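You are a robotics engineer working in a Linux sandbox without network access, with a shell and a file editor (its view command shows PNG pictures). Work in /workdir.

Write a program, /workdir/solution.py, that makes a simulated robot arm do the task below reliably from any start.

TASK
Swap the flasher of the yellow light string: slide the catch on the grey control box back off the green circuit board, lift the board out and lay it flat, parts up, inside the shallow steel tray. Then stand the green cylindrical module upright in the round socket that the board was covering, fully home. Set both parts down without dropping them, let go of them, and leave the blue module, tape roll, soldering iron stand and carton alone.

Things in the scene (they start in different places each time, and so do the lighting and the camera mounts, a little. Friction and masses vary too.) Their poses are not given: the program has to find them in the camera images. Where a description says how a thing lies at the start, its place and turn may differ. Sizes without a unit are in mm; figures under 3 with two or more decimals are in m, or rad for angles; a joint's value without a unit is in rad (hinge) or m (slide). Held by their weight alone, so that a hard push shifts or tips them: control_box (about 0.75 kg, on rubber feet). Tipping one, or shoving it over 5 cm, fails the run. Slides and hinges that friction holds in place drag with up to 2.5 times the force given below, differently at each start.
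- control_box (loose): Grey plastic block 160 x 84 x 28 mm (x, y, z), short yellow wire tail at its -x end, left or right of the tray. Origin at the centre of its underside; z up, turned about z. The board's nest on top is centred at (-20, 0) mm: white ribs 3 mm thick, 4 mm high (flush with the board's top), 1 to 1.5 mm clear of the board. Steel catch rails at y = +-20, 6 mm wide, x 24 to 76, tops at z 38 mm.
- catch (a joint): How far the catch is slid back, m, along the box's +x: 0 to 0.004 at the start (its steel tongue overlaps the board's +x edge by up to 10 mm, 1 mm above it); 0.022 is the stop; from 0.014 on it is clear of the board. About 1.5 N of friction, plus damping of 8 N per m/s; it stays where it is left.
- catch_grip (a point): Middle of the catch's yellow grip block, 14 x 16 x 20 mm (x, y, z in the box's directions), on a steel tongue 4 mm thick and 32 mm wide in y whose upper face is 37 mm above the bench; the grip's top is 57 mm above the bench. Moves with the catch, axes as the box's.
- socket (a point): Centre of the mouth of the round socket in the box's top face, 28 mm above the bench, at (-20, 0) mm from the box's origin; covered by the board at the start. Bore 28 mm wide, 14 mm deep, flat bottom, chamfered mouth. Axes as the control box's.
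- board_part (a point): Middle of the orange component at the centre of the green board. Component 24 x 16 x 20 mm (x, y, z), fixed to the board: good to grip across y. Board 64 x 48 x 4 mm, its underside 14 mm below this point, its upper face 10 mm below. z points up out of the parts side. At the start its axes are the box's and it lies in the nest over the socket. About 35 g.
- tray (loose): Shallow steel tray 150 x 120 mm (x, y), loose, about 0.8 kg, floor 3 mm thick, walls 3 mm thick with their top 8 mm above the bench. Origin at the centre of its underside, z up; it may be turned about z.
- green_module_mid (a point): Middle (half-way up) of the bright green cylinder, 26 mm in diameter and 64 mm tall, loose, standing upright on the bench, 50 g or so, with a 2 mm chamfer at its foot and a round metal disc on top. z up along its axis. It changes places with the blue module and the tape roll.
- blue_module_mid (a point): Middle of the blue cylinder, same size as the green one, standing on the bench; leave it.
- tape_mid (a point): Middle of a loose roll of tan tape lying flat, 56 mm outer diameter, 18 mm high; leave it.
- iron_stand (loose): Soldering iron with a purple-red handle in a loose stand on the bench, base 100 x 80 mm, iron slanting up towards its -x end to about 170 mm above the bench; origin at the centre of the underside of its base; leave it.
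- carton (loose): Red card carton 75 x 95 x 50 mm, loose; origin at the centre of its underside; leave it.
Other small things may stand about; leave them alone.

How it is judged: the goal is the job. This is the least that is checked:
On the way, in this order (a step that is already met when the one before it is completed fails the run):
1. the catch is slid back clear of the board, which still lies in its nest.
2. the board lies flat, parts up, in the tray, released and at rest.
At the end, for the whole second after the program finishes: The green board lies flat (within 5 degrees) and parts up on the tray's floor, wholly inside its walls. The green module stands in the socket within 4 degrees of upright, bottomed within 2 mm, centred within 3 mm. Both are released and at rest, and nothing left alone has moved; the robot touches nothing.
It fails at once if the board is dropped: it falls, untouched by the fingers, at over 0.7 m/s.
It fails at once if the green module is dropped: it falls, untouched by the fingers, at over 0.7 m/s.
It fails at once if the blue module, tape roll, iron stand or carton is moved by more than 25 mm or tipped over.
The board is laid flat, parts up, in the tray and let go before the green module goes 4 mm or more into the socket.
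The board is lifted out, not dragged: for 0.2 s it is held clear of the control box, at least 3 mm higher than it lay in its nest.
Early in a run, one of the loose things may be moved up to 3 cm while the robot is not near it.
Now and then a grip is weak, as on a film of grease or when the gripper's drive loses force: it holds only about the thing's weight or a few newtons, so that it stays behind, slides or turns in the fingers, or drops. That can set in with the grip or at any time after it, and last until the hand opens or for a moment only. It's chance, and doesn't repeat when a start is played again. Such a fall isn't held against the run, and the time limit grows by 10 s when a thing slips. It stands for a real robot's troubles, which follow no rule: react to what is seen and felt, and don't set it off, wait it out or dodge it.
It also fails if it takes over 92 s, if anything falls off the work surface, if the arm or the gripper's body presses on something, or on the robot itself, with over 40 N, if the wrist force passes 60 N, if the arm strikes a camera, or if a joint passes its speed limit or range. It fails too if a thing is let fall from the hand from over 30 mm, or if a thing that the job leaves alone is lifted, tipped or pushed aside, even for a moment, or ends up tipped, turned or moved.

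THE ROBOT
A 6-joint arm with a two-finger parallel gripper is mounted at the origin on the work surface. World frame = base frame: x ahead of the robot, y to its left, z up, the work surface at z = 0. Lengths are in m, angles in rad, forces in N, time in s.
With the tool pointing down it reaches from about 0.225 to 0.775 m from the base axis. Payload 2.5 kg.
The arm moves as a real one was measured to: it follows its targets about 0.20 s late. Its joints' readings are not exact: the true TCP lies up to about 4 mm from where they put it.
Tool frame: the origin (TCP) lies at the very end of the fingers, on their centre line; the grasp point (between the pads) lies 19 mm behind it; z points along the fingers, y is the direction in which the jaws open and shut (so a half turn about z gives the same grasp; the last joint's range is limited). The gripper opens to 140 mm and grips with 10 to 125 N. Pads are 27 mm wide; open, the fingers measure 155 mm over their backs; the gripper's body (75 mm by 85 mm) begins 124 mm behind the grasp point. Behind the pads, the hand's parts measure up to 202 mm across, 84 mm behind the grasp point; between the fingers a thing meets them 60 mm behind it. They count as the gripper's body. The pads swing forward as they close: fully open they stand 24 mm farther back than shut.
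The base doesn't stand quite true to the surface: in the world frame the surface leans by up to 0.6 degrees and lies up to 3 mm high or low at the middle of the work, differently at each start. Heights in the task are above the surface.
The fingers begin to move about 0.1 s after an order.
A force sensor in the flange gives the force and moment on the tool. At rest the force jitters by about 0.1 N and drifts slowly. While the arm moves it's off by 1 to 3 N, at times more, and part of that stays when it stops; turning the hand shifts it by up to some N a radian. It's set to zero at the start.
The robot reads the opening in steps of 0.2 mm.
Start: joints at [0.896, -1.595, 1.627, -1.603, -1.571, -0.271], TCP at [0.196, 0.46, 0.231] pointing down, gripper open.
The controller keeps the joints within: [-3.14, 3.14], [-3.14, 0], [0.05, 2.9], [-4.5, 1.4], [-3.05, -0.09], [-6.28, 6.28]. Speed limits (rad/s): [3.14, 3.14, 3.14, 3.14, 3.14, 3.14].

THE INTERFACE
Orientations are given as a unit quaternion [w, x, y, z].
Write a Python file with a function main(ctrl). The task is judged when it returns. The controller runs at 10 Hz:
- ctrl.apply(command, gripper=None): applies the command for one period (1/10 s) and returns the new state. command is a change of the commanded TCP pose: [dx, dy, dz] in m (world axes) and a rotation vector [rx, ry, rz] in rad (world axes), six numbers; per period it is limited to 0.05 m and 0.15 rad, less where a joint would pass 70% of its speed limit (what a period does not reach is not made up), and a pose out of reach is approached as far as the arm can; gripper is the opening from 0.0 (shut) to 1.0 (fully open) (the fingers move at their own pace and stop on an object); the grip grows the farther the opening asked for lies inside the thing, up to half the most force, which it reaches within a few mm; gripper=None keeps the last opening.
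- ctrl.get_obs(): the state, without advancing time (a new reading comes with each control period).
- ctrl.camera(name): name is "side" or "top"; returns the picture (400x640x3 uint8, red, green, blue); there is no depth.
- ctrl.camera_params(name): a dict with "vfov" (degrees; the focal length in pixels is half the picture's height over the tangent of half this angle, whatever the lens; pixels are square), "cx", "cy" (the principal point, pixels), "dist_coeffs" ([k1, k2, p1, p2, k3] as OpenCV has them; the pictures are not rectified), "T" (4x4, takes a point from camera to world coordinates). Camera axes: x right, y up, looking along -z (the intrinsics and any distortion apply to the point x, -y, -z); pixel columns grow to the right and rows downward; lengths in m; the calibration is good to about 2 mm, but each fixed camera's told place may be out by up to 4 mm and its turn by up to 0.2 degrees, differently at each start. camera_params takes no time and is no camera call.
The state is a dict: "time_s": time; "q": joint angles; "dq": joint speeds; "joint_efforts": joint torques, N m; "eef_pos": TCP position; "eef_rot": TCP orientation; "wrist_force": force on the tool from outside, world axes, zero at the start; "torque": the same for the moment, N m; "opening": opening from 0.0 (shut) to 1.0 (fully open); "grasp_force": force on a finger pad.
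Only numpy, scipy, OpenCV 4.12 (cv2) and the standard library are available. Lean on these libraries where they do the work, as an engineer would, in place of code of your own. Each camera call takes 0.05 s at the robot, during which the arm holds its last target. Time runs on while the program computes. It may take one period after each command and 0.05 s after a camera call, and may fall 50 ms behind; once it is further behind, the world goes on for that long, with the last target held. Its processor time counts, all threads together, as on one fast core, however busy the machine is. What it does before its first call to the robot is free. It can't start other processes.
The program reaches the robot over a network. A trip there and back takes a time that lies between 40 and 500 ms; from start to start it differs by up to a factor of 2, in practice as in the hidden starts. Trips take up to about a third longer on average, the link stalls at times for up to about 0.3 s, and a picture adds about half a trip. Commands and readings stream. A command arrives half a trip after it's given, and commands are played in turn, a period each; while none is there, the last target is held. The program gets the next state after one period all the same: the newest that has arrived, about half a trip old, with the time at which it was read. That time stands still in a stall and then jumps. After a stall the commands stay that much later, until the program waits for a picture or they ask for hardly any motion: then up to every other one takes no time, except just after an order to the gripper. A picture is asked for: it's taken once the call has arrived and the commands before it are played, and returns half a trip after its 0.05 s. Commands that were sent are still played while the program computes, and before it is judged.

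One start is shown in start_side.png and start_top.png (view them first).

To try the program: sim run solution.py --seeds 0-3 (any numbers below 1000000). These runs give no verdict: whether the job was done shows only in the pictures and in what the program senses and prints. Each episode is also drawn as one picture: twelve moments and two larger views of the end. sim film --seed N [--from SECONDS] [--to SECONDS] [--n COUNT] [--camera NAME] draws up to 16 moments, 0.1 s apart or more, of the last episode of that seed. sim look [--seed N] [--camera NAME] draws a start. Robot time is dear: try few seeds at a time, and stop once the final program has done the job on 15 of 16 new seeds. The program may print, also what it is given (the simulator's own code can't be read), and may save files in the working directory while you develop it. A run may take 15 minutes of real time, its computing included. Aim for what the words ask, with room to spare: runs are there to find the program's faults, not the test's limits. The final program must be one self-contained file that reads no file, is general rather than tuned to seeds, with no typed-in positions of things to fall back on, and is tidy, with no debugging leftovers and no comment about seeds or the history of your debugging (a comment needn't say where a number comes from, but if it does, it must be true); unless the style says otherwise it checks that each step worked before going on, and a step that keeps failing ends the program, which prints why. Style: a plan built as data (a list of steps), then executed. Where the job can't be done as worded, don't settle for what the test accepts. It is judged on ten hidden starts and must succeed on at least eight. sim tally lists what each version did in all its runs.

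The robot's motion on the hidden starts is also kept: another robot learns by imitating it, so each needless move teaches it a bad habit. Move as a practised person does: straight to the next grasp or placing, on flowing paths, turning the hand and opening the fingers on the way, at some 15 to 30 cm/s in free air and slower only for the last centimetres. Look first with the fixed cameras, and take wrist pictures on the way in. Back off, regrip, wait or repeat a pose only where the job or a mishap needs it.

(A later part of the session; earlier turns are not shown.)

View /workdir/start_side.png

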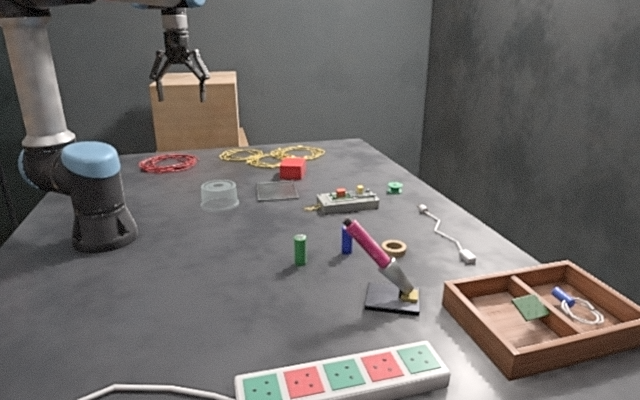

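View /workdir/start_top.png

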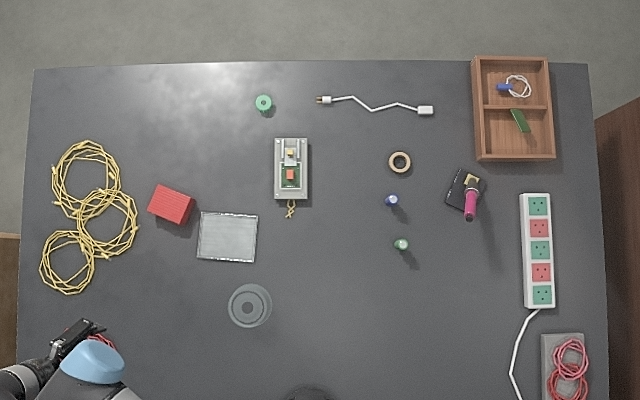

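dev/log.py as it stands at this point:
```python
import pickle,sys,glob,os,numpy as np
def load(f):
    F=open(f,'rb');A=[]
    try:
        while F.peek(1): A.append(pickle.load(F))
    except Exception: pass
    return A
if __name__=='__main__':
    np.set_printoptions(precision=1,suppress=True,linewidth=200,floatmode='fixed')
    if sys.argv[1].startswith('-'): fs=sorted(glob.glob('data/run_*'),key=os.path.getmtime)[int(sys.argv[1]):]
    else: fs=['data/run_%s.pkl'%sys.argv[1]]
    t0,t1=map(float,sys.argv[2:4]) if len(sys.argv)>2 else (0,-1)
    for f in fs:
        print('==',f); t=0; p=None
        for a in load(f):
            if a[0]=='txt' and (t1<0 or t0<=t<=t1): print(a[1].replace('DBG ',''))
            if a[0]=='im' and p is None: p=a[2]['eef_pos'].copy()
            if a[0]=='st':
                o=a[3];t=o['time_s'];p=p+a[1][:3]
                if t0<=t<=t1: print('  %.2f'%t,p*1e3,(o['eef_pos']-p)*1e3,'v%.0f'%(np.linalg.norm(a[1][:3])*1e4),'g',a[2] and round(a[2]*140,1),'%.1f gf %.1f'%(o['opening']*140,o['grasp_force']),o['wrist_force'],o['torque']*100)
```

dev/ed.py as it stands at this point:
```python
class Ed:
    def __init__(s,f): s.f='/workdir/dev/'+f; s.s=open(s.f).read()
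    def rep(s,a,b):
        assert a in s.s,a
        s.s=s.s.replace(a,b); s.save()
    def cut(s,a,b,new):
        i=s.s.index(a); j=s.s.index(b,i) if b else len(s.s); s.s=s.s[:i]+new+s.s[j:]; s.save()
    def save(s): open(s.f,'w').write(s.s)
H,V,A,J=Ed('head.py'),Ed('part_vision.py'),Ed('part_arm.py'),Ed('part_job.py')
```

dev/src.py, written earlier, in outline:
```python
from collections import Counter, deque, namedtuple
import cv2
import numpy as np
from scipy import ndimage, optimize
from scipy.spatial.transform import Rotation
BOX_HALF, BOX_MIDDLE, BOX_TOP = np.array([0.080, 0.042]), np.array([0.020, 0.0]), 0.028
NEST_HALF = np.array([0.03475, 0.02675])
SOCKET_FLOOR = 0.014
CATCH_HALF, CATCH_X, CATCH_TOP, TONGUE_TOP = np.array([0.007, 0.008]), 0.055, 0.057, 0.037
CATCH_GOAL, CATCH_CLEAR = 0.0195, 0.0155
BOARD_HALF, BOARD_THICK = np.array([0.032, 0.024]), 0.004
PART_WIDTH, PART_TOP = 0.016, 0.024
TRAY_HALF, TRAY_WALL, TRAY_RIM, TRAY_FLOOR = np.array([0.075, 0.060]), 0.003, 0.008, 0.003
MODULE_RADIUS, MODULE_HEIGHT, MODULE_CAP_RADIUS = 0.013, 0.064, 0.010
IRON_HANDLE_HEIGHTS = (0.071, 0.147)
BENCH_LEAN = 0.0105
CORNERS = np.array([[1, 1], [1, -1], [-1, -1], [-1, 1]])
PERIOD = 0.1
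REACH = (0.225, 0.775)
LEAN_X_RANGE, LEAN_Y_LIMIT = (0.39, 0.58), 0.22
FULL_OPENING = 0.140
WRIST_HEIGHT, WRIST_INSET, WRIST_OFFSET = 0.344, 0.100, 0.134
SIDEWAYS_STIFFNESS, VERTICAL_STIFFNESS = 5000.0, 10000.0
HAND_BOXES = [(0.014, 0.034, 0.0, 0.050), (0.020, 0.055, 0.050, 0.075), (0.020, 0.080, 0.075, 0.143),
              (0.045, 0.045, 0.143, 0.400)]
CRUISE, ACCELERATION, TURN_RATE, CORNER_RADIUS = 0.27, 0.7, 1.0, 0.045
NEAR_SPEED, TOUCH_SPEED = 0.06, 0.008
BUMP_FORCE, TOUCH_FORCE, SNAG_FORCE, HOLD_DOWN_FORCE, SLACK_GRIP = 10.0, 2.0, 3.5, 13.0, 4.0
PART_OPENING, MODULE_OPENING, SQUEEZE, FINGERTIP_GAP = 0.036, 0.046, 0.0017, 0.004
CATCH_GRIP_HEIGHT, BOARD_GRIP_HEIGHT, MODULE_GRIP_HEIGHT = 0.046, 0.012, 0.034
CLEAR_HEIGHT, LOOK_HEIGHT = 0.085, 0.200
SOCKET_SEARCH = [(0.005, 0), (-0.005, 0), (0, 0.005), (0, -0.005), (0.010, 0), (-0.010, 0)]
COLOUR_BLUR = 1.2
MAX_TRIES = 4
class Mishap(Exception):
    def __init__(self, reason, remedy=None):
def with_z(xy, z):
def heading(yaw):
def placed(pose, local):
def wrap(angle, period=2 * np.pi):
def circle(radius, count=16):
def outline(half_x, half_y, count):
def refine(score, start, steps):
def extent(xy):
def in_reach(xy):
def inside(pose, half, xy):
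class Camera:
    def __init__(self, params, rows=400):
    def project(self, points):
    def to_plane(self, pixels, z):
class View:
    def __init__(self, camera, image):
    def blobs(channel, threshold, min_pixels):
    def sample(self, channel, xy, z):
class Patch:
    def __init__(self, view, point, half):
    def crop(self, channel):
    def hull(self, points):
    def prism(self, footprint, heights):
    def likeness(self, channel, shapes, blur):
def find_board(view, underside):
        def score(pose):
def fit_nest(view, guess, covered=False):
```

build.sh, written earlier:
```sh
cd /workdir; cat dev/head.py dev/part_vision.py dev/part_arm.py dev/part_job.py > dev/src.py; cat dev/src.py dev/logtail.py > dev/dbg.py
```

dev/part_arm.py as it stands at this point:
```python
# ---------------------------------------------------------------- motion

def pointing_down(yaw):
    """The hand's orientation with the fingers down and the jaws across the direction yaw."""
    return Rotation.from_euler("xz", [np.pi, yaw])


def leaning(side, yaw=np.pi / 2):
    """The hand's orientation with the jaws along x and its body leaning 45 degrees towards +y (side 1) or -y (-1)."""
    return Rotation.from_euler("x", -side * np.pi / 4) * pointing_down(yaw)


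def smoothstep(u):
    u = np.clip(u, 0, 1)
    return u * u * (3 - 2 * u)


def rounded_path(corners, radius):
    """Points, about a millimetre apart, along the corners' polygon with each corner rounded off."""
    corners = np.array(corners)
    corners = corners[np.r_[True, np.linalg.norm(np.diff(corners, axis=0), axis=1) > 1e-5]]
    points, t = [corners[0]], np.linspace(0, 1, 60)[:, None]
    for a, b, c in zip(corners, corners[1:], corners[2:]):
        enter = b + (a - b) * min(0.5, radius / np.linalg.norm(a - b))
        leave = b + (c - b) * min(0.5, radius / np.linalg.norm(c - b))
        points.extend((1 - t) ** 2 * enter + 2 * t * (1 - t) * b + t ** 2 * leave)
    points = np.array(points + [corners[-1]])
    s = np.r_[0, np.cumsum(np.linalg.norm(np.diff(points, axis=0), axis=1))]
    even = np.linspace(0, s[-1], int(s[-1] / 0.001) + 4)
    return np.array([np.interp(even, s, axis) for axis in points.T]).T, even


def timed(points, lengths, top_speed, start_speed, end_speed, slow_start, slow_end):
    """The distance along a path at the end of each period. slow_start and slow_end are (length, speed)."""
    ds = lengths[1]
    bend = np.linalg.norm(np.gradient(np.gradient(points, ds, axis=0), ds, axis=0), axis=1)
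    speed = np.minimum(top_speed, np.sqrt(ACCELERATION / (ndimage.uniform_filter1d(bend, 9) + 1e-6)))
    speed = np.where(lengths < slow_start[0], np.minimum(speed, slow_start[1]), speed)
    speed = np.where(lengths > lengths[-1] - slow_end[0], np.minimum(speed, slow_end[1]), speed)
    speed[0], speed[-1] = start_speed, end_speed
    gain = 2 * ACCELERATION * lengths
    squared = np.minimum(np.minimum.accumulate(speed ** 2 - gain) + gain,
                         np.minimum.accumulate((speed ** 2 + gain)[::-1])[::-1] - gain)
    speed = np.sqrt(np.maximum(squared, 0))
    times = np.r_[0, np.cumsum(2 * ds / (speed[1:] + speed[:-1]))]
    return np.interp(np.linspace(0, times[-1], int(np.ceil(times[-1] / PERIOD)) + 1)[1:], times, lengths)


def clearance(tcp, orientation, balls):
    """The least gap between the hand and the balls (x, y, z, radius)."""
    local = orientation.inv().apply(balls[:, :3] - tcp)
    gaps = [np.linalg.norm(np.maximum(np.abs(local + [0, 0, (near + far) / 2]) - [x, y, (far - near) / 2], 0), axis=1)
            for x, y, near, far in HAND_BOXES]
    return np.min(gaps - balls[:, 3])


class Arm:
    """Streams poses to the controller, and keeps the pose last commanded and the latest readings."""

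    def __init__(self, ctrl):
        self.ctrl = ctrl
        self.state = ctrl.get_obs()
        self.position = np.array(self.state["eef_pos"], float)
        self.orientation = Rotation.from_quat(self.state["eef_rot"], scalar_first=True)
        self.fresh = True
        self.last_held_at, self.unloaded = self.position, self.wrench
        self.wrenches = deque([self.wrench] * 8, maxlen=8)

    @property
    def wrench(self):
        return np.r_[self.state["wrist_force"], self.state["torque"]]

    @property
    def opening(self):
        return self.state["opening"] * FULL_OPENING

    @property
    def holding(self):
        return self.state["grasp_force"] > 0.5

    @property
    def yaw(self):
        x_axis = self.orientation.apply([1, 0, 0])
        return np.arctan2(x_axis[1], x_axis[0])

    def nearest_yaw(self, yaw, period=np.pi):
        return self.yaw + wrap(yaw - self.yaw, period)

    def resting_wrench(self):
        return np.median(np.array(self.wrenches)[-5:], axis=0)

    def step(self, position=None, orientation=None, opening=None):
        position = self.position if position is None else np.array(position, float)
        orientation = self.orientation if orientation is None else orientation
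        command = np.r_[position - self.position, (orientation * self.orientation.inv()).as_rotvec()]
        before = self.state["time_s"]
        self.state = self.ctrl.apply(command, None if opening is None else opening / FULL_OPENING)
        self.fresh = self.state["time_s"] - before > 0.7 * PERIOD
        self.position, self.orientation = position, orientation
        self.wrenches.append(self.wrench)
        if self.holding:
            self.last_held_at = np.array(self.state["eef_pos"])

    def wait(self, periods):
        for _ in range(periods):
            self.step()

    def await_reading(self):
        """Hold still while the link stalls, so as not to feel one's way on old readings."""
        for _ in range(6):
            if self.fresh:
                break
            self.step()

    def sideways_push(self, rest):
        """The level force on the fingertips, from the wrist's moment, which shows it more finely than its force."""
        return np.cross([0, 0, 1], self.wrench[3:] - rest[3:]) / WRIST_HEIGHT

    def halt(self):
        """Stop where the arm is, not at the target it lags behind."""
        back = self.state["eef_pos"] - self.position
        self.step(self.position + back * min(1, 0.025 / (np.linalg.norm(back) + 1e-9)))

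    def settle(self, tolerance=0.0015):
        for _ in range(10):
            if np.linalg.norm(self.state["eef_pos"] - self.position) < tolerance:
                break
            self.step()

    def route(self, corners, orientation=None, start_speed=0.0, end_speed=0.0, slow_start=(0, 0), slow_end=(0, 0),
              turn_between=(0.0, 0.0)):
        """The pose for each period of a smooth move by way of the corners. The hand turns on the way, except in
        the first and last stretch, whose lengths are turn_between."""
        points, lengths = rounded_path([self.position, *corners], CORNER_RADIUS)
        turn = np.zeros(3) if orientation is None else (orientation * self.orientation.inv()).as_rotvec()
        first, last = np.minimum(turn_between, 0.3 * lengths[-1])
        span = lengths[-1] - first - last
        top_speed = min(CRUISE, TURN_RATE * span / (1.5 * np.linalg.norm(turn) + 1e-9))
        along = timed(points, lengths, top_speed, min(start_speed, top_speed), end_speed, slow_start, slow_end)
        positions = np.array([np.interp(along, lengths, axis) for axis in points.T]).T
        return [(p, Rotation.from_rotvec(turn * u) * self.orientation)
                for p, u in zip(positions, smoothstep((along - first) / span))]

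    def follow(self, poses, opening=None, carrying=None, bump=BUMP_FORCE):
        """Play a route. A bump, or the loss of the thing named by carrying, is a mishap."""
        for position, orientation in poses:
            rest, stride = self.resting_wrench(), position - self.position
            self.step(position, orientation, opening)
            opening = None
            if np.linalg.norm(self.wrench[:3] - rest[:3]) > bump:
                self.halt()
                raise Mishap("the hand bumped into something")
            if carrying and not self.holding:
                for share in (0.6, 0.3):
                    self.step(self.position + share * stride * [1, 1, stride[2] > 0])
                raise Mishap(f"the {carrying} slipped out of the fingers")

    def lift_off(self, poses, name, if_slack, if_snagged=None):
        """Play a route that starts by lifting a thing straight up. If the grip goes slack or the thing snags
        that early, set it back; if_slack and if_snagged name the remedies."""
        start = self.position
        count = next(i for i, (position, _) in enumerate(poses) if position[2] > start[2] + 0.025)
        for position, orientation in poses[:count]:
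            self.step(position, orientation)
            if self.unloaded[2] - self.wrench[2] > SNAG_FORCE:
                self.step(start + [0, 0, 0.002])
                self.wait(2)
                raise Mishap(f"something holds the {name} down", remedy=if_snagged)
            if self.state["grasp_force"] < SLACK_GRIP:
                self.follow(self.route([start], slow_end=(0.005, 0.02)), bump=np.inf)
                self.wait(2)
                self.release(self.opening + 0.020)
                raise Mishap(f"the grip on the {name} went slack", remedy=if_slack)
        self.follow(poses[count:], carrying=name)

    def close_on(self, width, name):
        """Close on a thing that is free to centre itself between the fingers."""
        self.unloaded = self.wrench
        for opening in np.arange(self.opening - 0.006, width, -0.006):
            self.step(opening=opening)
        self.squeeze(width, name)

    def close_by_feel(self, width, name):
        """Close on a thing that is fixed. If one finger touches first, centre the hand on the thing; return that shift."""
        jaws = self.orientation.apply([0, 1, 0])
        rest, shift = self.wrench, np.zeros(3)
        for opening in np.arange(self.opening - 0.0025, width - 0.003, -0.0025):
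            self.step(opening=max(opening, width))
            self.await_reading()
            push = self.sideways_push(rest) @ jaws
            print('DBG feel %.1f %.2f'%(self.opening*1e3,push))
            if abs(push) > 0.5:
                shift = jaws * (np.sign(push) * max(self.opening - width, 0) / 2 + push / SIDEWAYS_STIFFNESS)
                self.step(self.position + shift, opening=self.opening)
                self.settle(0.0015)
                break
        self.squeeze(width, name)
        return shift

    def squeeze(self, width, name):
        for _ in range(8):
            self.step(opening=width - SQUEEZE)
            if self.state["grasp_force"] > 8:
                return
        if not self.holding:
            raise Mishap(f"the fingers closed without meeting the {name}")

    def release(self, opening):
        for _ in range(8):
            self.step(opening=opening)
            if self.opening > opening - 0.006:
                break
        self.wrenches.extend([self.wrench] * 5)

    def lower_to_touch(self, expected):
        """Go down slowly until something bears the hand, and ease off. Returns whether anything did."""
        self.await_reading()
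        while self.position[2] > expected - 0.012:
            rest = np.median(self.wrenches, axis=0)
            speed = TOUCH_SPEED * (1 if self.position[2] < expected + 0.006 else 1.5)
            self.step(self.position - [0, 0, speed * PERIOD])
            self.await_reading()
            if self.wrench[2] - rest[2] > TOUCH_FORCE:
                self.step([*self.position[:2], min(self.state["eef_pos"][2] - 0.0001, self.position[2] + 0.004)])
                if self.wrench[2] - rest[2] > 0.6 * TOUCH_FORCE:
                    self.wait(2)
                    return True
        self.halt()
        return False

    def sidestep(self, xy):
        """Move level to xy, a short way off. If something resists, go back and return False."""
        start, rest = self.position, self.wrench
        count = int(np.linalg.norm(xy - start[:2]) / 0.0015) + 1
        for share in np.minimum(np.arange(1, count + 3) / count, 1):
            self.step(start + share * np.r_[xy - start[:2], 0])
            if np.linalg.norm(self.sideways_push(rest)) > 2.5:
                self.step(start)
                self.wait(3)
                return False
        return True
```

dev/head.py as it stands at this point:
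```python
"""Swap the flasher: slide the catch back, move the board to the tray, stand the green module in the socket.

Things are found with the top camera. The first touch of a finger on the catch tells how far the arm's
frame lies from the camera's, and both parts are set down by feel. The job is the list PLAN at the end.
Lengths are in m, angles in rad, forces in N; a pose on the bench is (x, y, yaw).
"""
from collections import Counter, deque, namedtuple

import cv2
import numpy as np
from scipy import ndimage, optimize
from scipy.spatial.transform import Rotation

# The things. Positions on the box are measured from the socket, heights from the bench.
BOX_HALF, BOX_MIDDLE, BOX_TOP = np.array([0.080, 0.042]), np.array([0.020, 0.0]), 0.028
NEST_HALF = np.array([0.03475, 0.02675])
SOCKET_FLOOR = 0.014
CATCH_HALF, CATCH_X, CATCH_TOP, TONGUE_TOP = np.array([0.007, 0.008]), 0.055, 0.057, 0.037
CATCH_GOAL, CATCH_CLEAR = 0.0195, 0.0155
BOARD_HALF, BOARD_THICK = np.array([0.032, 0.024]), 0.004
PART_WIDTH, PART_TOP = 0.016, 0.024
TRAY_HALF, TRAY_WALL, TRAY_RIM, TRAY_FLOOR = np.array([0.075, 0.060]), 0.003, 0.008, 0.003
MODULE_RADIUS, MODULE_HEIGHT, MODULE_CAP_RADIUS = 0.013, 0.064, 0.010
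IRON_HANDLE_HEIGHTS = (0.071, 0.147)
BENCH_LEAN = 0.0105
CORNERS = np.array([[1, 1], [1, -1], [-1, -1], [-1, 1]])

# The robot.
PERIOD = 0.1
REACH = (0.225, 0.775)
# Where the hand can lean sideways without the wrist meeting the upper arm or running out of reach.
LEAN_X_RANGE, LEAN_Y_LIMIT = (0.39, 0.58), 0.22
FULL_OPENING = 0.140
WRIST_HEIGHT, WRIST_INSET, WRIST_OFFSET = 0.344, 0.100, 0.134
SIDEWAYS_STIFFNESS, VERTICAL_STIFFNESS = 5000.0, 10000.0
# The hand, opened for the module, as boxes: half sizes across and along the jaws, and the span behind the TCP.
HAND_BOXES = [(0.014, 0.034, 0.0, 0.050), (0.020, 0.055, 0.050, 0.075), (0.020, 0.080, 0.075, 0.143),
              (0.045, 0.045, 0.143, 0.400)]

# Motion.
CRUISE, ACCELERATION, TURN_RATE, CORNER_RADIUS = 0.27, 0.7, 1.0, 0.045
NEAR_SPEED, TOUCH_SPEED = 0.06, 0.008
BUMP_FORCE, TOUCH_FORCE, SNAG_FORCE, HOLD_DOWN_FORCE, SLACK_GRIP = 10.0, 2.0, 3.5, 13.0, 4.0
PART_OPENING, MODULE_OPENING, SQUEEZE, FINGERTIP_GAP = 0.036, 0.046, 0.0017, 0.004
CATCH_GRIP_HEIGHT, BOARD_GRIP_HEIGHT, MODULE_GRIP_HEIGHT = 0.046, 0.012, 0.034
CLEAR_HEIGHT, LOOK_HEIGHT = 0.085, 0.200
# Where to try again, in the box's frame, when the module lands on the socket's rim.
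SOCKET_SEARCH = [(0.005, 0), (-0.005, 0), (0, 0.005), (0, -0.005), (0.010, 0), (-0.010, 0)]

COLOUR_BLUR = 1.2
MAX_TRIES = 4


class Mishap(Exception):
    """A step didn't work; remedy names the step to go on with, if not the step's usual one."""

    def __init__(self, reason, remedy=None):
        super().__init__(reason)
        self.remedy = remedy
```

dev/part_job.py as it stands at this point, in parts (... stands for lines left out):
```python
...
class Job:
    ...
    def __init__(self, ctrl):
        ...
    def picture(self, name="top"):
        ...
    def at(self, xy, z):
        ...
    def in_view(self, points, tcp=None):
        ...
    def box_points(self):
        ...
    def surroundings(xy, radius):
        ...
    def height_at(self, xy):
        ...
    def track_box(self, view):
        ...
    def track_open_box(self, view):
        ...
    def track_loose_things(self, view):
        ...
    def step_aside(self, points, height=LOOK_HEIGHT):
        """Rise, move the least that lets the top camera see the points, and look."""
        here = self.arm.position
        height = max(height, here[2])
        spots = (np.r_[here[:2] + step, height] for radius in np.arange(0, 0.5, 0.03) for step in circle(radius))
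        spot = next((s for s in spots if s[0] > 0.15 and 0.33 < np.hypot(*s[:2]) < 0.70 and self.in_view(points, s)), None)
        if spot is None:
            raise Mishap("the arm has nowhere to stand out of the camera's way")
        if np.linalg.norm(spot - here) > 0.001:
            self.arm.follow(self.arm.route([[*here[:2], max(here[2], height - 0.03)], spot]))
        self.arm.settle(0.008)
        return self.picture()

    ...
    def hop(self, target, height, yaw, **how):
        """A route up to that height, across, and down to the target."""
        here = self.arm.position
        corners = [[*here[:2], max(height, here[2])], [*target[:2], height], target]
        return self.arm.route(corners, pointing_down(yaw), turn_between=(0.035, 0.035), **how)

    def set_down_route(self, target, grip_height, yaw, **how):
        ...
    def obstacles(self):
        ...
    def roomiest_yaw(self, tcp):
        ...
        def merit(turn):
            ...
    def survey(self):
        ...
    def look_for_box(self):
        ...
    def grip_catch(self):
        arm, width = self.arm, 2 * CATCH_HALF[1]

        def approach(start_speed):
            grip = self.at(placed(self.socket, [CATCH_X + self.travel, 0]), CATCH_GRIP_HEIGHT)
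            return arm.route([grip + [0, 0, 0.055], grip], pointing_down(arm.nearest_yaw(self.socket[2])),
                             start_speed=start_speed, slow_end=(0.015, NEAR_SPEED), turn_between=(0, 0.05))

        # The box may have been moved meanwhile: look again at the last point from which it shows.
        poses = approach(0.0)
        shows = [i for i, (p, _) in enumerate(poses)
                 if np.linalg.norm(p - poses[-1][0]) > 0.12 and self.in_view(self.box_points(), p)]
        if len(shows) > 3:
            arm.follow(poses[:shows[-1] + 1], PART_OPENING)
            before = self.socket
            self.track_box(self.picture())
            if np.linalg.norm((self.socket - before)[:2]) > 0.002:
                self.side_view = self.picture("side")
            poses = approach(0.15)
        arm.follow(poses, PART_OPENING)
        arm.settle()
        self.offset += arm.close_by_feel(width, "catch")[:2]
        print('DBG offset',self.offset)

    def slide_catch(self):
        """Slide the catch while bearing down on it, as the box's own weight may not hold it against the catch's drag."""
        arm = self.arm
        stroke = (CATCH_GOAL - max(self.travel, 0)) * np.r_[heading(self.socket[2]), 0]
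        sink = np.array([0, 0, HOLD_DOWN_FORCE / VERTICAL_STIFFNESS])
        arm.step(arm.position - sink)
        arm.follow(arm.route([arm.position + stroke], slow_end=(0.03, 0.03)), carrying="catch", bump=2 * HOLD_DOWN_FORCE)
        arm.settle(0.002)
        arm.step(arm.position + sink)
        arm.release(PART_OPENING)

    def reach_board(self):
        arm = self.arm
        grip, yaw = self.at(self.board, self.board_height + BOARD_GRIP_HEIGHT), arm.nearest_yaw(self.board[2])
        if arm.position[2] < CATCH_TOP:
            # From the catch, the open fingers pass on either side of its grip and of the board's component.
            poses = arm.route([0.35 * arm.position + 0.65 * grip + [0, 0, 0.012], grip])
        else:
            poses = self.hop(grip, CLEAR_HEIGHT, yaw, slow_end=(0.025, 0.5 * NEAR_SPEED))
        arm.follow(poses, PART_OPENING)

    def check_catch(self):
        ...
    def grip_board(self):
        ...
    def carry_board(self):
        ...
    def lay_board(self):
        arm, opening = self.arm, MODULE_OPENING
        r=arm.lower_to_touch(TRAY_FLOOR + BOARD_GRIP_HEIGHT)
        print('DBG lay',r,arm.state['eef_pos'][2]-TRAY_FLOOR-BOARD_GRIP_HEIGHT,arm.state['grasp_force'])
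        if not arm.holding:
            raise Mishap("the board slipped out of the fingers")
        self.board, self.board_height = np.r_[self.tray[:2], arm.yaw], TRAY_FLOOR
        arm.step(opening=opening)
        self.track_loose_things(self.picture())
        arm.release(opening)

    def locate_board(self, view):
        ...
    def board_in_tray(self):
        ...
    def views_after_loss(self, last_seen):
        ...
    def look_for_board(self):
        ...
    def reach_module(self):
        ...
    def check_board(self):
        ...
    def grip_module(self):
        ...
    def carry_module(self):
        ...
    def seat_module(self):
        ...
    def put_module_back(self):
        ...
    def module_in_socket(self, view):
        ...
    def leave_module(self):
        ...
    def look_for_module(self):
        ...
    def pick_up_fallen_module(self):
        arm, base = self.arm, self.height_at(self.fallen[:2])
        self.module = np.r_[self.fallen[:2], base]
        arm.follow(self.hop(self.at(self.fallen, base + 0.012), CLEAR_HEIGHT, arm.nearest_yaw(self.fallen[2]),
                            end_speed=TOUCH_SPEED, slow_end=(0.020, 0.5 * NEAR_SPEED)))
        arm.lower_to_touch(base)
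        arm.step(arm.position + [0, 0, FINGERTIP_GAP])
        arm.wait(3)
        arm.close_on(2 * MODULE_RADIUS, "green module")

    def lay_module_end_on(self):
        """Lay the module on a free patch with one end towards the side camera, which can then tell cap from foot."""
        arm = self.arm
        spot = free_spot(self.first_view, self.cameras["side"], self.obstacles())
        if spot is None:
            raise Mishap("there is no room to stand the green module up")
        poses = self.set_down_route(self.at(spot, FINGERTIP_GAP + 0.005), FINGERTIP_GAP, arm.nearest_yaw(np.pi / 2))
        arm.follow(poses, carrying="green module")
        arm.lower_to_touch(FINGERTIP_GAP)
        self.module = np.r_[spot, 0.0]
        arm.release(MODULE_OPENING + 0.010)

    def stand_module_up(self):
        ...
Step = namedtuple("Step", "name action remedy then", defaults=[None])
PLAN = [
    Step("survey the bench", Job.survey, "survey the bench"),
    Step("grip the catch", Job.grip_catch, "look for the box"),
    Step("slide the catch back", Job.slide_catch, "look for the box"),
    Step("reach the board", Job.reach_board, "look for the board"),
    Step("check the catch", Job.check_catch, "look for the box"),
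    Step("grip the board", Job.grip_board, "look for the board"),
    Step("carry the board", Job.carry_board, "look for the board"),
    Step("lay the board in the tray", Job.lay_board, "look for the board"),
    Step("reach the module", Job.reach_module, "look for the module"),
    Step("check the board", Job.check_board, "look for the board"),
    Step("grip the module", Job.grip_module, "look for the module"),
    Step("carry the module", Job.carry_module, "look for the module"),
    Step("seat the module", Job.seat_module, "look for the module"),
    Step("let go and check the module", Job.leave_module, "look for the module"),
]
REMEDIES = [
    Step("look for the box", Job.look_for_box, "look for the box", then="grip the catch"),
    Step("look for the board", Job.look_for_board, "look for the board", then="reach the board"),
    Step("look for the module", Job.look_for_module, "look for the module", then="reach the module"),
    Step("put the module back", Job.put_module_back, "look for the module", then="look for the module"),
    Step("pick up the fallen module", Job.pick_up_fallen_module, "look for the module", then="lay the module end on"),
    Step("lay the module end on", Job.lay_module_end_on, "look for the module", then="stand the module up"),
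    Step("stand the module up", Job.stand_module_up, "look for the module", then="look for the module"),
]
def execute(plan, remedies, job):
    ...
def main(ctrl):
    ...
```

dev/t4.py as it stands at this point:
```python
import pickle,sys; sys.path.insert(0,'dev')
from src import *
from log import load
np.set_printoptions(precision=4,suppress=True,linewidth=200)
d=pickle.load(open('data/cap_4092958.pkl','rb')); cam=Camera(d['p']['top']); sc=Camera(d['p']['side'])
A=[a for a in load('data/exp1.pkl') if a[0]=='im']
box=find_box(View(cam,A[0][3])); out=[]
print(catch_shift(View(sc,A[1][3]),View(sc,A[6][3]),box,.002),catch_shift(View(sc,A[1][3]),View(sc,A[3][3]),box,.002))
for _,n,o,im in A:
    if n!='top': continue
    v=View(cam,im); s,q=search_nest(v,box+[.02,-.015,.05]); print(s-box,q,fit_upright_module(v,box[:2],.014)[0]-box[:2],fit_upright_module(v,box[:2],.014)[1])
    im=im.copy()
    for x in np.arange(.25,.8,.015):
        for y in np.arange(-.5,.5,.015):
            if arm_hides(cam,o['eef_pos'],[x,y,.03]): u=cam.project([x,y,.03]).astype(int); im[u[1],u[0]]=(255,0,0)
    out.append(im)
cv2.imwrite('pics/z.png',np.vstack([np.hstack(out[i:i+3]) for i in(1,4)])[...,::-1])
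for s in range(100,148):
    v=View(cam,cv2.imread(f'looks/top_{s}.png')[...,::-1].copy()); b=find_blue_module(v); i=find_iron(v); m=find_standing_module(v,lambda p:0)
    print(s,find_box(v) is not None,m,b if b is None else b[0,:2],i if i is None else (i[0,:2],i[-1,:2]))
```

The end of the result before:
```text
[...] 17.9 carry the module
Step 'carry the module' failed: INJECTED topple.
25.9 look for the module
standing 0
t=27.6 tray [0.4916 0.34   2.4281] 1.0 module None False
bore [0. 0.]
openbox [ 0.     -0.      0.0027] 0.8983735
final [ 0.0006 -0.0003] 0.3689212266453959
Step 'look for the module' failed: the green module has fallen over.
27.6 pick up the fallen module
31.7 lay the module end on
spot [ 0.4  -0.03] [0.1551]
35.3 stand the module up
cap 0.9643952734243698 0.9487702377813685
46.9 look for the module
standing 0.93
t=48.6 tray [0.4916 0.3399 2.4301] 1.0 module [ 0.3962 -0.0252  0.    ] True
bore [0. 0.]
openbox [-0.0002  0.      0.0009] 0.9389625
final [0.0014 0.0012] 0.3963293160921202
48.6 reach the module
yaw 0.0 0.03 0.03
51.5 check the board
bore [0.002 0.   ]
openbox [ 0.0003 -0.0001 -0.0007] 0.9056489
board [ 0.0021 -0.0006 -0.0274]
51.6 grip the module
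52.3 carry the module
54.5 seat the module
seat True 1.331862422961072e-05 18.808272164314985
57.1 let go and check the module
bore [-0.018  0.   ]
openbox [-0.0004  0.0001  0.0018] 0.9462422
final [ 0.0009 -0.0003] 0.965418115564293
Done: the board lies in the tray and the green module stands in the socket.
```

```bash
cd /workdir; sim film --seed 4 --from 27 --to 48 --n 16 --camera side; python3 dev/log.py -1 30.3 46.9 | cut -c1-100 | awk 'NR%2==0'
```

```text
picture: /workdir/pics/part_1_4.png
  30.39 [453.2 -88.4   2.4] [-0.0  0.0  2.0] v8 g None 46.0 gf 0.0 [-0.1  1.0 -0.3] [ 2.3 -1.0 -0.5]
  30.59 [453.2 -88.4   3.9] [ 0.3 -0.2 -0.1] v22 g None 46.0 gf 21.2 [-15.8   8.0  42.6] [251.1 572.
  30.79 [453.2 -88.4   3.9] [ 0.2 -0.1  0.1] v0 g None 46.0 gf 7.7 [-7.0  3.9 15.6] [ 94.1 227.0  -4
  30.99 [453.2 -88.4   7.9] [-0.0  0.1 -3.3] v0 g None 46.0 gf 0.0 [-0.5  1.0 -0.6] [ 1.0  0.9 -1.5]
  31.19 [453.2 -88.4   7.9] [ 0.0 -0.0 -0.6] v0 g None 46.0 gf 0.0 [ 0.1  0.7 -0.2] [ 1.9 -1.3 -0.0]
  31.39 [453.2 -88.4   7.9] [ 0.0  0.0 -0.1] v0 g 34.0 40.6 gf 0.0 [-0.2  0.7 -0.2] [ 0.4 -0.3 -0.6]
  31.59 [453.2 -88.4   7.9] [-0.0 -0.0 -0.0] v0 g 24.3 28.7 gf 0.0 [-0.2  0.6 -0.5] [ 0.4 -0.5 -0.2]
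31.7 lay the module end on
  31.78 [453.2 -88.4  11.1] [ 0.0 -0.0 -3.1] v32 g None 24.9 gf 15.0 [-0.4  0.8  0.8] [2.5 5.8 0.2]
  31.99 [453.2 -88.4  35.2] [ -0.2   0.1 -23.7] v146 g None 24.9 gf 14.9 [ 0.1  0.3 -1.0] [ 0.6 -1.6
  32.19 [451.8 -86.8  65.2] [  1.5  -1.7 -34.7] v151 g None 24.9 gf 14.9 [-0.1  0.9 -1.4] [ 1.9 -1.7
  32.39 [440.0 -72.9  85.7] [ 11.8 -13.7 -27.4] v139 g None 24.9 gf 14.9 [ 0.4  0.1 -0.7] [-4.3 -4.1
  32.59 [420.6 -50.2  88.3] [ 21.5 -24.9  -8.3] v151 g None 24.9 gf 14.9 [-0.6 -0.4  0.3] [-7.0 -5.6
  32.79 [405.0 -31.9  74.7] [ 19.9 -23.0  11.8] v134 g None 24.9 gf 14.9 [0.6 0.1 0.8] [-3.5 -3.8  0
  32.99 [401.1 -27.3  46.1] [ 8.4 -9.4 30.2] v151 g None 24.9 gf 14.9 [ 0.6 -0.7  0.3] [0.1 0.4 1.6]
  33.19 [401.1 -27.3  24.1] [ 1.8 -1.7 27.8] v81 g None 24.9 gf 14.9 [ 1.2 -0.6 -0.6] [-1.9 -2.9  0.
  33.39 [401.1 -27.3  18.0] [ 0.2 -0.2 11.8] v29 g None 24.9 gf 14.9 [ 1.5 -1.6 -1.2] [-4.4 -6.1  0.
  33.59 [401.1 -27.3  12.9] [ 0.0 -0.0  7.0] v23 g None 24.9 gf 14.9 [ 1.2 -1.2 -0.7] [-4.9 -4.6  0.
  33.79 [401.1 -27.3  10.5] [-0.0  0.0  3.8] v12 g None 24.9 gf 14.9 [ 1.8 -1.1 -0.2] [-4.7 -6.4  0.
  33.84 [401.1 -27.3   9.3] [-0.1  0.0  4.0] v0 g None 24.9 gf 14.9 [ 1.8 -0.9 -0.4] [-4.4 -6.8  0.1
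  34.18 [401.1 -27.3   8.5] [-0.1  0.0  1.1] v8 g None 24.9 gf 14.9 [ 1.5 -1.2 -0.3] [-4.8 -6.3  0.6
  34.39 [401.1 -27.3   6.9] [-0.0  0.0  2.1] v8 g None 24.9 gf 14.9 [ 1.2 -1.1 -0.4] [-4.2 -5.8  0.9
  34.59 [401.1 -27.3   5.3] [ 0.1 -0.0  2.4] v8 g None 24.9 gf 15.8 [-0.1 -0.4 10.7] [26.8 55.8 -0.7
  34.79 [401.1 -27.3   7.6] [ 1.3 -0.4 -0.2] v0 g None 24.9 gf 17.7 [-3.6  1.8 31.8] [ 96.4 176.6  -
  34.99 [401.1 -27.3   7.6] [ 0.7 -0.3  0.1] v0 g 56.0 24.9 gf 15.4 [ 2.6 -1.7  5.4] [-18.5 -38.5   
  35.19 [401.1 -27.3   7.6] [ 0.0 -0.0 -0.0] v0 g 56.0 45.2 gf 0.0 [ 1.5 -1.2  0.1] [-4.2 -4.1 -0.3]
35.3 stand the module up
  35.49 [401.1 -27.3  18.8] [ -0.1   0.0 -11.1] v83 g None 55.9 gf 0.0 [ 1.4 -0.9 -0.2] [-4.9 -4.8  
  35.69 [401.1 -27.3  52.1] [ -0.2   0.1 -38.5] v195 g None 55.9 gf 0.0 [ 1.6 -1.1 -1.1] [-3.5 -5.6 
  35.89 [401.1 -27.3  85.5] [  0.2  -0.1 -48.6] v139 g None 55.9 gf 0.0 [ 2.1 -1.1 -0.7] [-3.2 -5.1 
  36.08 [401.1 -27.3  96.6] [  0.7  -0.3 -27.6] v28 g None 55.9 gf 0.0 [ 1.5 -1.1  0.4] [-4.5 -5.5  
  36.38 [401.1 -27.3  93.6] [ 0.3 -0.1  0.3] v30 g None 55.9 gf 0.0 [ 1.6 -1.0  0.6] [-3.3 -5.1  0.9
  36.58 [401.1 -27.3  84.0] [ 0.1 -0.1  9.5] v48 g None 55.9 gf 0.0 [ 1.5 -1.5  0.4] [-8.2 -5.3  1.3
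  36.77 [401.1 -27.3  74.3] [-0.2 -0.3 11.4] v48 g None 55.9 gf 0.0 [ 1.7 -1.7  0.5] [ 4.6 -6.5  0.5
  36.98 [401.1 -27.3  64.7] [-0.9 -0.5 10.4] v48 g None 55.9 gf 0.0 [ 2.3 -0.6  1.1] [35.3 -7.8  2.1
  37.17 [401.1 -27.3  55.1] [-1.4 -0.7  9.9] v48 g None 55.9 gf 0.0 [1.5 0.3 1.3] [70.9 -7.3  2.1]
  37.27 [401.1 -27.3  45.4] [-1.4 -0.8 15.2] v48 g None 55.9 gf 0.0 [0.7 0.9 2.0] [88.5 -6.2  3.3]
  37.58 [401.1 -27.3  35.8] [-0.6 -0.1 14.9] v48 g None 55.9 gf 0.0 [1.7 1.4 1.9] [116.3  -4.1   3.2
  37.77 [401.1 -27.3  28.9] [-0.2 -0.1 16.1] v29 g None 55.9 gf 0.0 [2.0 1.6 2.2] [131.2  -5.1   4.6
  37.98 [401.1 -27.3  23.1] [-0.0  0.1 13.3] v29 g None 55.9 gf 0.0 [1.4 1.7 2.1] [133.5  -3.8   3.2
  38.17 [401.1 -27.3  18.2] [-0.0  0.0 11.2] v19 g None 55.9 gf 0.0 [1.4 1.5 1.9] [131.4  -5.3   5.7
  38.38 [401.1 -27.3  18.2] [0.0 0.0 5.2] v0 g None 55.9 gf 0.0 [1.8 1.7 2.0] [132.0  -4.3   4.7]
  38.58 [401.1 -27.3  18.2] [-0.1  0.0  1.0] v0 g None 55.9 gf 0.0 [1.9 1.7 1.9] [133.0  -4.2   5.5]
  38.77 [401.1 -27.3  18.2] [-0.0  0.0  0.1] v0 g 43.9 55.9 gf 0.0 [1.3 1.7 2.1] [132.5  -4.0   4.5]
  38.98 [401.1 -27.3  18.2] [-0.0 -0.0 -0.0] v0 g 31.9 44.0 gf 0.0 [1.4 1.5 1.6] [133.5  -4.8   4.3]
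  39.17 [401.1 -27.3  18.2] [-0.0  0.0 -0.0] v0 g 24.3 32.0 gf 0.0 [1.5 1.8 1.8] [133.1  -4.4   3.6]
  39.38 [401.1 -27.3  19.8] [ 0.0  0.0 -1.5] v16 g None 24.9 gf 13.5 [1.3 2.1 2.5] [119.7  -2.9   2.
  39.58 [401.1 -27.3  24.9] [-0.1  0.0 -6.1] v25 g None 24.9 gf 13.4 [1.7 1.6 1.0] [146.5  -3.7   4.
  39.77 [401.1 -27.3  29.9] [-0.0  0.0 -7.7] v25 g None 24.9 gf 13.4 [1.2 2.0 1.1] [144.4  -4.2   5.
  39.98 [401.1 -27.3  35.0] [-0.0  0.0 -7.9] v25 g None 24.9 gf 13.4 [1.6 2.1 1.5] [143.6  -4.4   4.
  40.17 [401.1 -27.3  40.1] [-0.0  0.0 -7.9] v25 g None 24.9 gf 13.4 [1.6 1.8 1.2] [144.4  -3.6   4.
  40.38 [401.1 -27.3  45.1] [ 0.0  0.0 -8.0] v25 g None 24.9 gf 13.4 [1.7 1.7 1.5] [142.3  -3.4   5.
  40.58 [401.1 -27.3  50.2] [-0.1  0.0 -8.9] v25 g None 24.9 gf 13.4 [1.8 1.4 1.3] [142.6  -3.8   4.
  40.77 [401.1 -27.3  55.2] [-0.1  0.0 -9.2] v25 g None 24.9 gf 13.4 [1.7 2.0 0.9] [144.3  -4.0   4.
  40.98 [401.1 -27.3  60.3] [-0.1  0.1 -9.3] v25 g None 24.9 gf 13.4 [1.7 2.1 1.0] [144.7  -4.8   4.
  41.17 [401.1 -27.3  65.4] [-0.4 -0.1 -9.6] v25 g None 24.9 gf 13.4 [1.4 1.8 0.9] [135.2  -4.5   3.
  41.38 [401.1 -27.3  70.4] [ -0.8  -0.3 -10.0] v25 g None 24.9 gf 13.4 [1.7 1.1 1.1] [115.9  -5.3  
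  41.58 [401.1 -27.2  75.5] [ -1.2  -0.5 -10.6] v25 g None 24.9 gf 13.4 [1.7 0.4 1.1] [86.3 -6.7  2.
  41.77 [401.1 -27.1  80.5] [ -1.5  -0.5 -11.0] v25 g None 24.9 gf 13.4 [ 1.1 -0.3  0.9] [50.0 -8.0 
  41.98 [401.1 -26.9  76.0] [-1.8 -0.4 -1.8] v25 g None 24.9 gf 13.4 [ 1.6 -0.2  0.3] [10.0 -8.7  0.
  42.17 [401.1 -26.8  71.0] [-1.7 -0.0  5.2] v25 g None 24.9 gf 13.4 [ 1.7 -1.6 -0.5] [-33.1  -8.6  
  42.37 [401.1 -26.7  65.9] [-1.5  0.3  7.2] v25 g None 24.9 gf 13.4 [ 0.8 -1.4 -1.3] [-71.5  -6.8  
  42.58 [401.1 -26.6  60.9] [-1.0  0.3  7.8] v25 g None 24.9 gf 13.4 [ 1.4 -1.8 -2.5] [-108.6   -6.1
  42.77 [401.1 -26.5  55.8] [-0.6  0.1  8.5] v25 g None 24.9 gf 13.4 [ 1.9 -2.1 -3.2] [-135.6   -6.4
  42.98 [401.1 -26.4  50.7] [-0.3 -0.1  8.7] v25 g None 24.9 gf 13.4 [ 1.4 -2.1 -3.8] [-153.9   -4.5
  43.17 [401.1 -26.3  45.7] [-0.1 -0.2  8.9] v25 g None 24.9 gf 13.4 [ 1.4 -2.0 -4.1] [-159.5   -3.1
  43.38 [401.1 -26.3  42.4] [-0.0 -0.2  7.2] v12 g None 24.9 gf 13.4 [ 1.4 -1.6 -3.2] [-158.2   -4.3
  43.58 [401.1 -26.3  40.4] [-0.0 -0.0  4.6] v8 g None 24.9 gf 13.4 [ 1.9 -1.9 -3.4] [-159.2   -4.3 
  43.77 [401.1 -26.3  38.8] [-0.0  0.0  3.3] v8 g None 24.9 gf 13.4 [ 1.6 -1.6 -4.0] [-158.9   -4.2 
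  43.97 [401.1 -26.3  37.2] [-0.0 -0.0  3.0] v8 g None 24.9 gf 13.4 [ 2.0 -1.7 -3.7] [-158.8   -4.5 
  44.17 [401.1 -26.3  35.6] [-0.0  0.0  2.9] v8 g None 24.9 gf 13.4 [ 1.7 -1.6 -3.6] [-158.2   -4.7 
  44.38 [401.1 -26.3  34.0] [-0.0 -0.0  2.9] v8 g None 24.9 gf 13.4 [ 1.3 -1.5 -3.6] [-158.0   -3.2 
  44.58 [401.1 -26.3  32.4] [0.0 0.2 3.1] v8 g None 24.9 gf 14.1 [-0.6 -2.1  9.9] [145.0  45.1  47.1
  44.77 [401.1 -26.3  35.5] [ 0.3  0.4 -0.7] v0 g None 24.9 gf 15.0 [-2.4 -4.2 26.1] [509.3  99.5  9
  44.98 [401.1 -26.3  35.5] [ 0.2  0.2 -0.7] v0 g 56.0 24.9 gf 13.6 [ 1.2 -0.8  1.9] [ 3.6 -3.3 -0.9
  45.17 [401.1 -26.3  35.5] [ 0.0  0.0 -0.2] v0 g 56.0 51.3 gf 0.0 [ 1.6 -1.7 -3.5] [-148.1   -3.6  
  45.38 [401.1 -26.4  43.5] [-0.0  0.1 -7.7] v49 g None 55.9 gf 0.0 [ 1.3 -1.9 -3.3] [-150.4   -3.4 
  45.58 [401.1 -26.5  53.4] [ -0.1   0.2 -12.1] v49 g None 55.9 gf 0.0 [ 1.5 -1.7 -3.8] [-150.5   -2
  45.77 [401.1 -26.6  63.2] [ -0.0   0.2 -12.8] v49 g None 55.9 gf 0.0 [ 1.3 -1.8 -3.7] [-148.5   -3
  45.98 [401.1 -26.7  73.1] [ -0.0   0.0 -13.1] v49 g None 55.9 gf 0.0 [ 1.1 -2.0 -3.8] [-152.1   -3
  46.17 [401.1 -26.9  83.0] [ -0.3   0.2 -13.5] v49 g None 55.9 gf 0.0 [ 1.3 -2.5 -3.4] [-133.8   -5
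  46.37 [401.1 -27.0  92.8] [ -0.8   0.5 -14.5] v49 g None 55.9 gf 0.0 [ 1.2 -2.4 -2.0] [-103.7   -7
  46.57 [401.1 -27.1 102.7] [ -1.2   0.6 -14.9] v49 g None 55.9 gf 0.0 [ 1.4 -1.6 -1.0] [-67.1  -8.2
  46.77 [401.1 -27.2 112.6] [ -1.0   0.5 -14.2] v49 g None 55.9 gf 0.0 [ 1.6 -0.6 -0.7] [-28.7  -7.7
46.9 look for the module
```

View /workdir/pics/part_1_4.png

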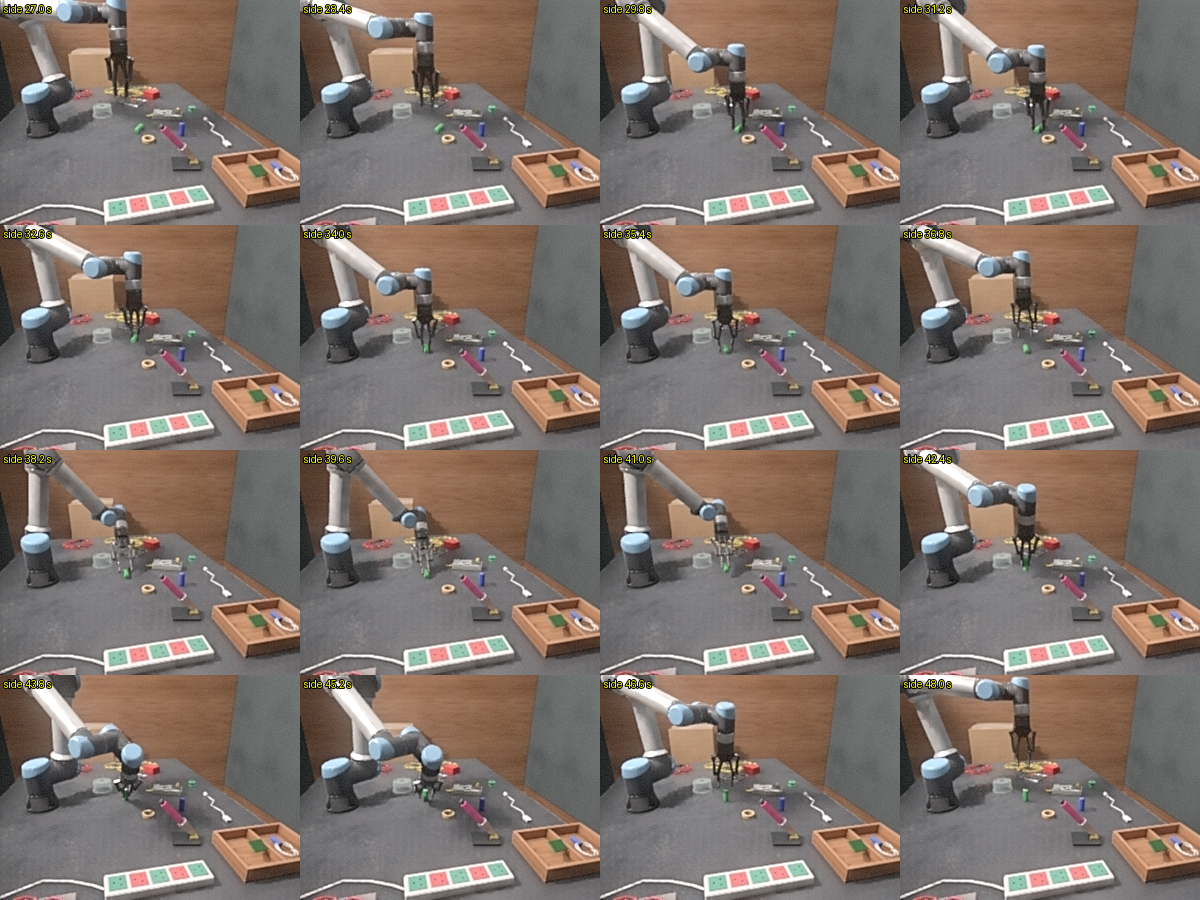

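```bash
cd /workdir/dev; python3 - <<'E'
from ed import *
A.rep('''            speed = TOUCH_SPEED * (1 if self.position[2] < expected + 0.006 else 1.5)
''','''            speed = TOUCH_SPEED * (1 if self.position[2] < expected + 0.006 else 1.5)
            if self.state["grasp_force"] < FIRM_GRIP:
                # It is the fingertips themselves that will land, and they are stiffer than a gripped thing.
                speed = TOUCH_SPEED / 2
''')
A.rep('self.state["grasp_force"] > 8','self.state["grasp_force"] > FIRM_GRIP')
H.rep("BUMP_FORCE, TOUCH_FORCE, SNAG_FORCE, HOLD_DOWN_FORCE, SLACK_GRIP = 10.0, 2.0, 3.5, 13.0, 4.0","BUMP_FORCE, TOUCH_FORCE, SNAG_FORCE, HOLD_DOWN_FORCE = 10.0, 2.0, 3.5, 13.0\nFIRM_GRIP, SLACK_GRIP = 8.0, 4.0")
J.rep('''end_speed=TOUCH_SPEED, slow_end=(0.020, 0.5 * NEAR_SPEED)))
        arm.lower_to_touch(base)''','''slow_end=(0.020, 0.5 * NEAR_SPEED)))
        arm.lower_to_touch(base)''')
J.rep("self.at(self.fallen, base + 0.012)","self.at(self.fallen, base + 0.009)")
J.rep('''        return self.arm.route(corners, pointing_down(yaw), turn_between=(0.035, 0.035), **how)''','''        upright = 0.8 * (height - min(height, here[2])), 0.8 * (height - target[2])
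        return self.arm.route(corners, pointing_down(yaw), turn_between=upright, **how)''')
J.rep("across, and down to the target.","across while the hand turns, and down to the target.")
J.cut("        spots = (np.r_[here","        if spot is None:\n            raise Mishap(\"the arm",'''        spots = (np.r_[here[:2] + step, height] for radius in np.arange(0, 0.5, 0.03) for step in circle(radius))

        def suits(spot):
            return (spot[0] > 0.15 and 0.33 < np.hypot(*spot[:2]) < 0.70 and self.in_view(points, spot)
                    and clearance(spot, self.arm.orientation, self.obstacles()) > 0.03)

        spot = next(filter(suits, spots), None)
''')
J.cut("            before = self.socket\n","            poses = approach(0.15)",'''            for _ in range(6):
                before = self.socket
                self.track_box(self.picture())
                if np.linalg.norm((self.socket - before)[:2]) < 0.002:
                    break
                self.side_view = self.picture("side")
''')
J.rep("look again at the last point from which it shows.","look again at the last point from which it shows, until it is still.")
J.rep('''        r=arm.lower_to_touch(TRAY_FLOOR + BOARD_GRIP_HEIGHT)
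        print('DBG lay',r,''','''        arm.lower_to_touch(TRAY_FLOOR + BOARD_GRIP_HEIGHT)
        print('DBG lay',''')
J.rep("        arm, opening = self.arm, MODULE_OPENING\n","        arm = self.arm\n")
J.rep('''        arm.step(opening=opening)
        self.track_loose_things(self.picture())
        arm.release(opening)''','''        arm.step(opening=MODULE_OPENING)
        view = self.picture()
        self.track_loose_things(view)
        self.track_open_box(view)
        arm.release(MODULE_OPENING)''')
E
cd ..; sh dev/build.sh; cat > dev/t9.py <<'E'
import sys,glob,pickle; sys.path.insert(0,'dev')
from src import *
import src; src.print=lambda *a:0
d=pickle.load(open('data/cap_4092958.pkl','rb'))
class C:
    def get_obs(s): return d['obs']
    def camera_params(s,n): return d['p'][n]
    def camera(s,n): return cv2.imread(f'looks/{n}_{s.s}.png')[...,::-1].copy()
for s in range(100,148):
    c=C(); c.s=s; j=Job(c); j.survey(); a=j.arm; B=np.r_[j.blue,j.iron]
    vis=j.in_view(j.surroundings(j.module,.018),np.r_[j.socket[:2],.04]),j.in_view(j.surroundings(j.module,.018),np.r_[j.tray[:2],.015])
    a.position=np.r_[j.tray[:2],.015]; a.orientation=pointing_down(j.socket[2]+wrap(j.tray[2]-j.socket[2],np.pi/2))
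    g=j.at(j.module,.034); y=j.roomiest_yaw(g); P=j.hop(g,.105,y,slow_end=(.036,.09)); a.position,a.orientation=P[-1]
    Q=j.set_down_route(j.at(j.socket,.062),.034,a.nearest_yaw(j.socket[2]))
    print(s,vis,'turn %4.0f'%np.degrees(wrap(y-j.socket[2],np.pi)),'clear %.0f %.0f'%tuple(1e3*min(clearance(p,r,B) for p,r in R) for R in(P,Q)),len(P),len(Q))
E
python3 dev/t9.py
```

```text
100 (True, True) turn    0 clear 72 73 30 24
101 (True, True) turn  -60 clear 29 29 33 31
102 (False, True) turn   90 clear 59 61 27 49
103 (True, True) turn    0 clear 42 138 23 34
104 (False, True) turn    0 clear 113 113 29 20
105 (True, True) turn    0 clear 45 46 32 20
106 (True, False) turn    0 clear 41 54 24 26
107 (True, True) turn    0 clear 70 70 31 18
108 (True, True) turn    0 clear 54 55 34 27
109 (True, False) turn    0 clear 35 37 18 28
110 (True, True) turn    0 clear 143 147 22 32
111 (True, True) turn  -20 clear 31 31 23 34
112 (True, True) turn    0 clear 84 85 32 25
113 (True, True) turn    0 clear 104 104 32 20
114 (True, False) turn    0 clear 35 35 23 34
115 (True, True) turn   10 clear 32 34 25 30
116 (True, True) turn    0 clear 89 90 27 21
117 (False, True) turn    0 clear 68 70 29 21
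118 (True, True) turn   50 clear 30 30 40 28
119 (False, True) turn  -70 clear 33 33 29 38
120 (False, True) turn   70 clear 35 35 32 39
121 (True, True) turn   70 clear 33 35 37 31
122 (True, True) turn    0 clear 158 160 21 27
123 (True, True) turn  -70 clear 22 23 35 35
124 (True, True) turn  -70 clear 31 31 26 33
125 (True, True) turn  -50 clear 36 36 37 26
126 (True, True) turn    0 clear 148 150 26 19
127 (False, True) turn   60 clear 50 50 35 34
128 (True, False) turn    0 clear 106 107 22 33
129 (False, True) turn    0 clear 58 58 33 20
130 (True, True) turn   70 clear 30 31 35 31
131 (True, True) turn    0 clear 48 62 35 27
132 (True, True) turn   30 clear 10 12 27 33
133 (True, True) turn    0 clear 40 40 28 21
134 (True, False) turn   50 clear 19 20 30 29
135 (True, True) turn  -20 clear 31 32 34 28
136 (False, True) turn   30 clear 32 33 35 21
137 (True, True) turn   50 clear 17 19 35 28
138 (True, True) turn    0 clear 50 50 33 25
139 (True, True) turn  -60 clear 31 32 26 29
140 (False, True) turn   40 clear 55 57 28 25
141 (False, True) turn   50 clear 32 32 31 26
142 (True, True) turn    0 clear 124 159 22 30
143 (True, True) turn    0 clear 35 44 37 24
144 (True, False) turn    0 clear 93 113 22 28
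145 (True, True) turn    0 clear 86 70 33 24
146 (True, True) turn    0 clear 64 65 32 22
147 (True, False) turn    0 clear 70 139 22 26
```

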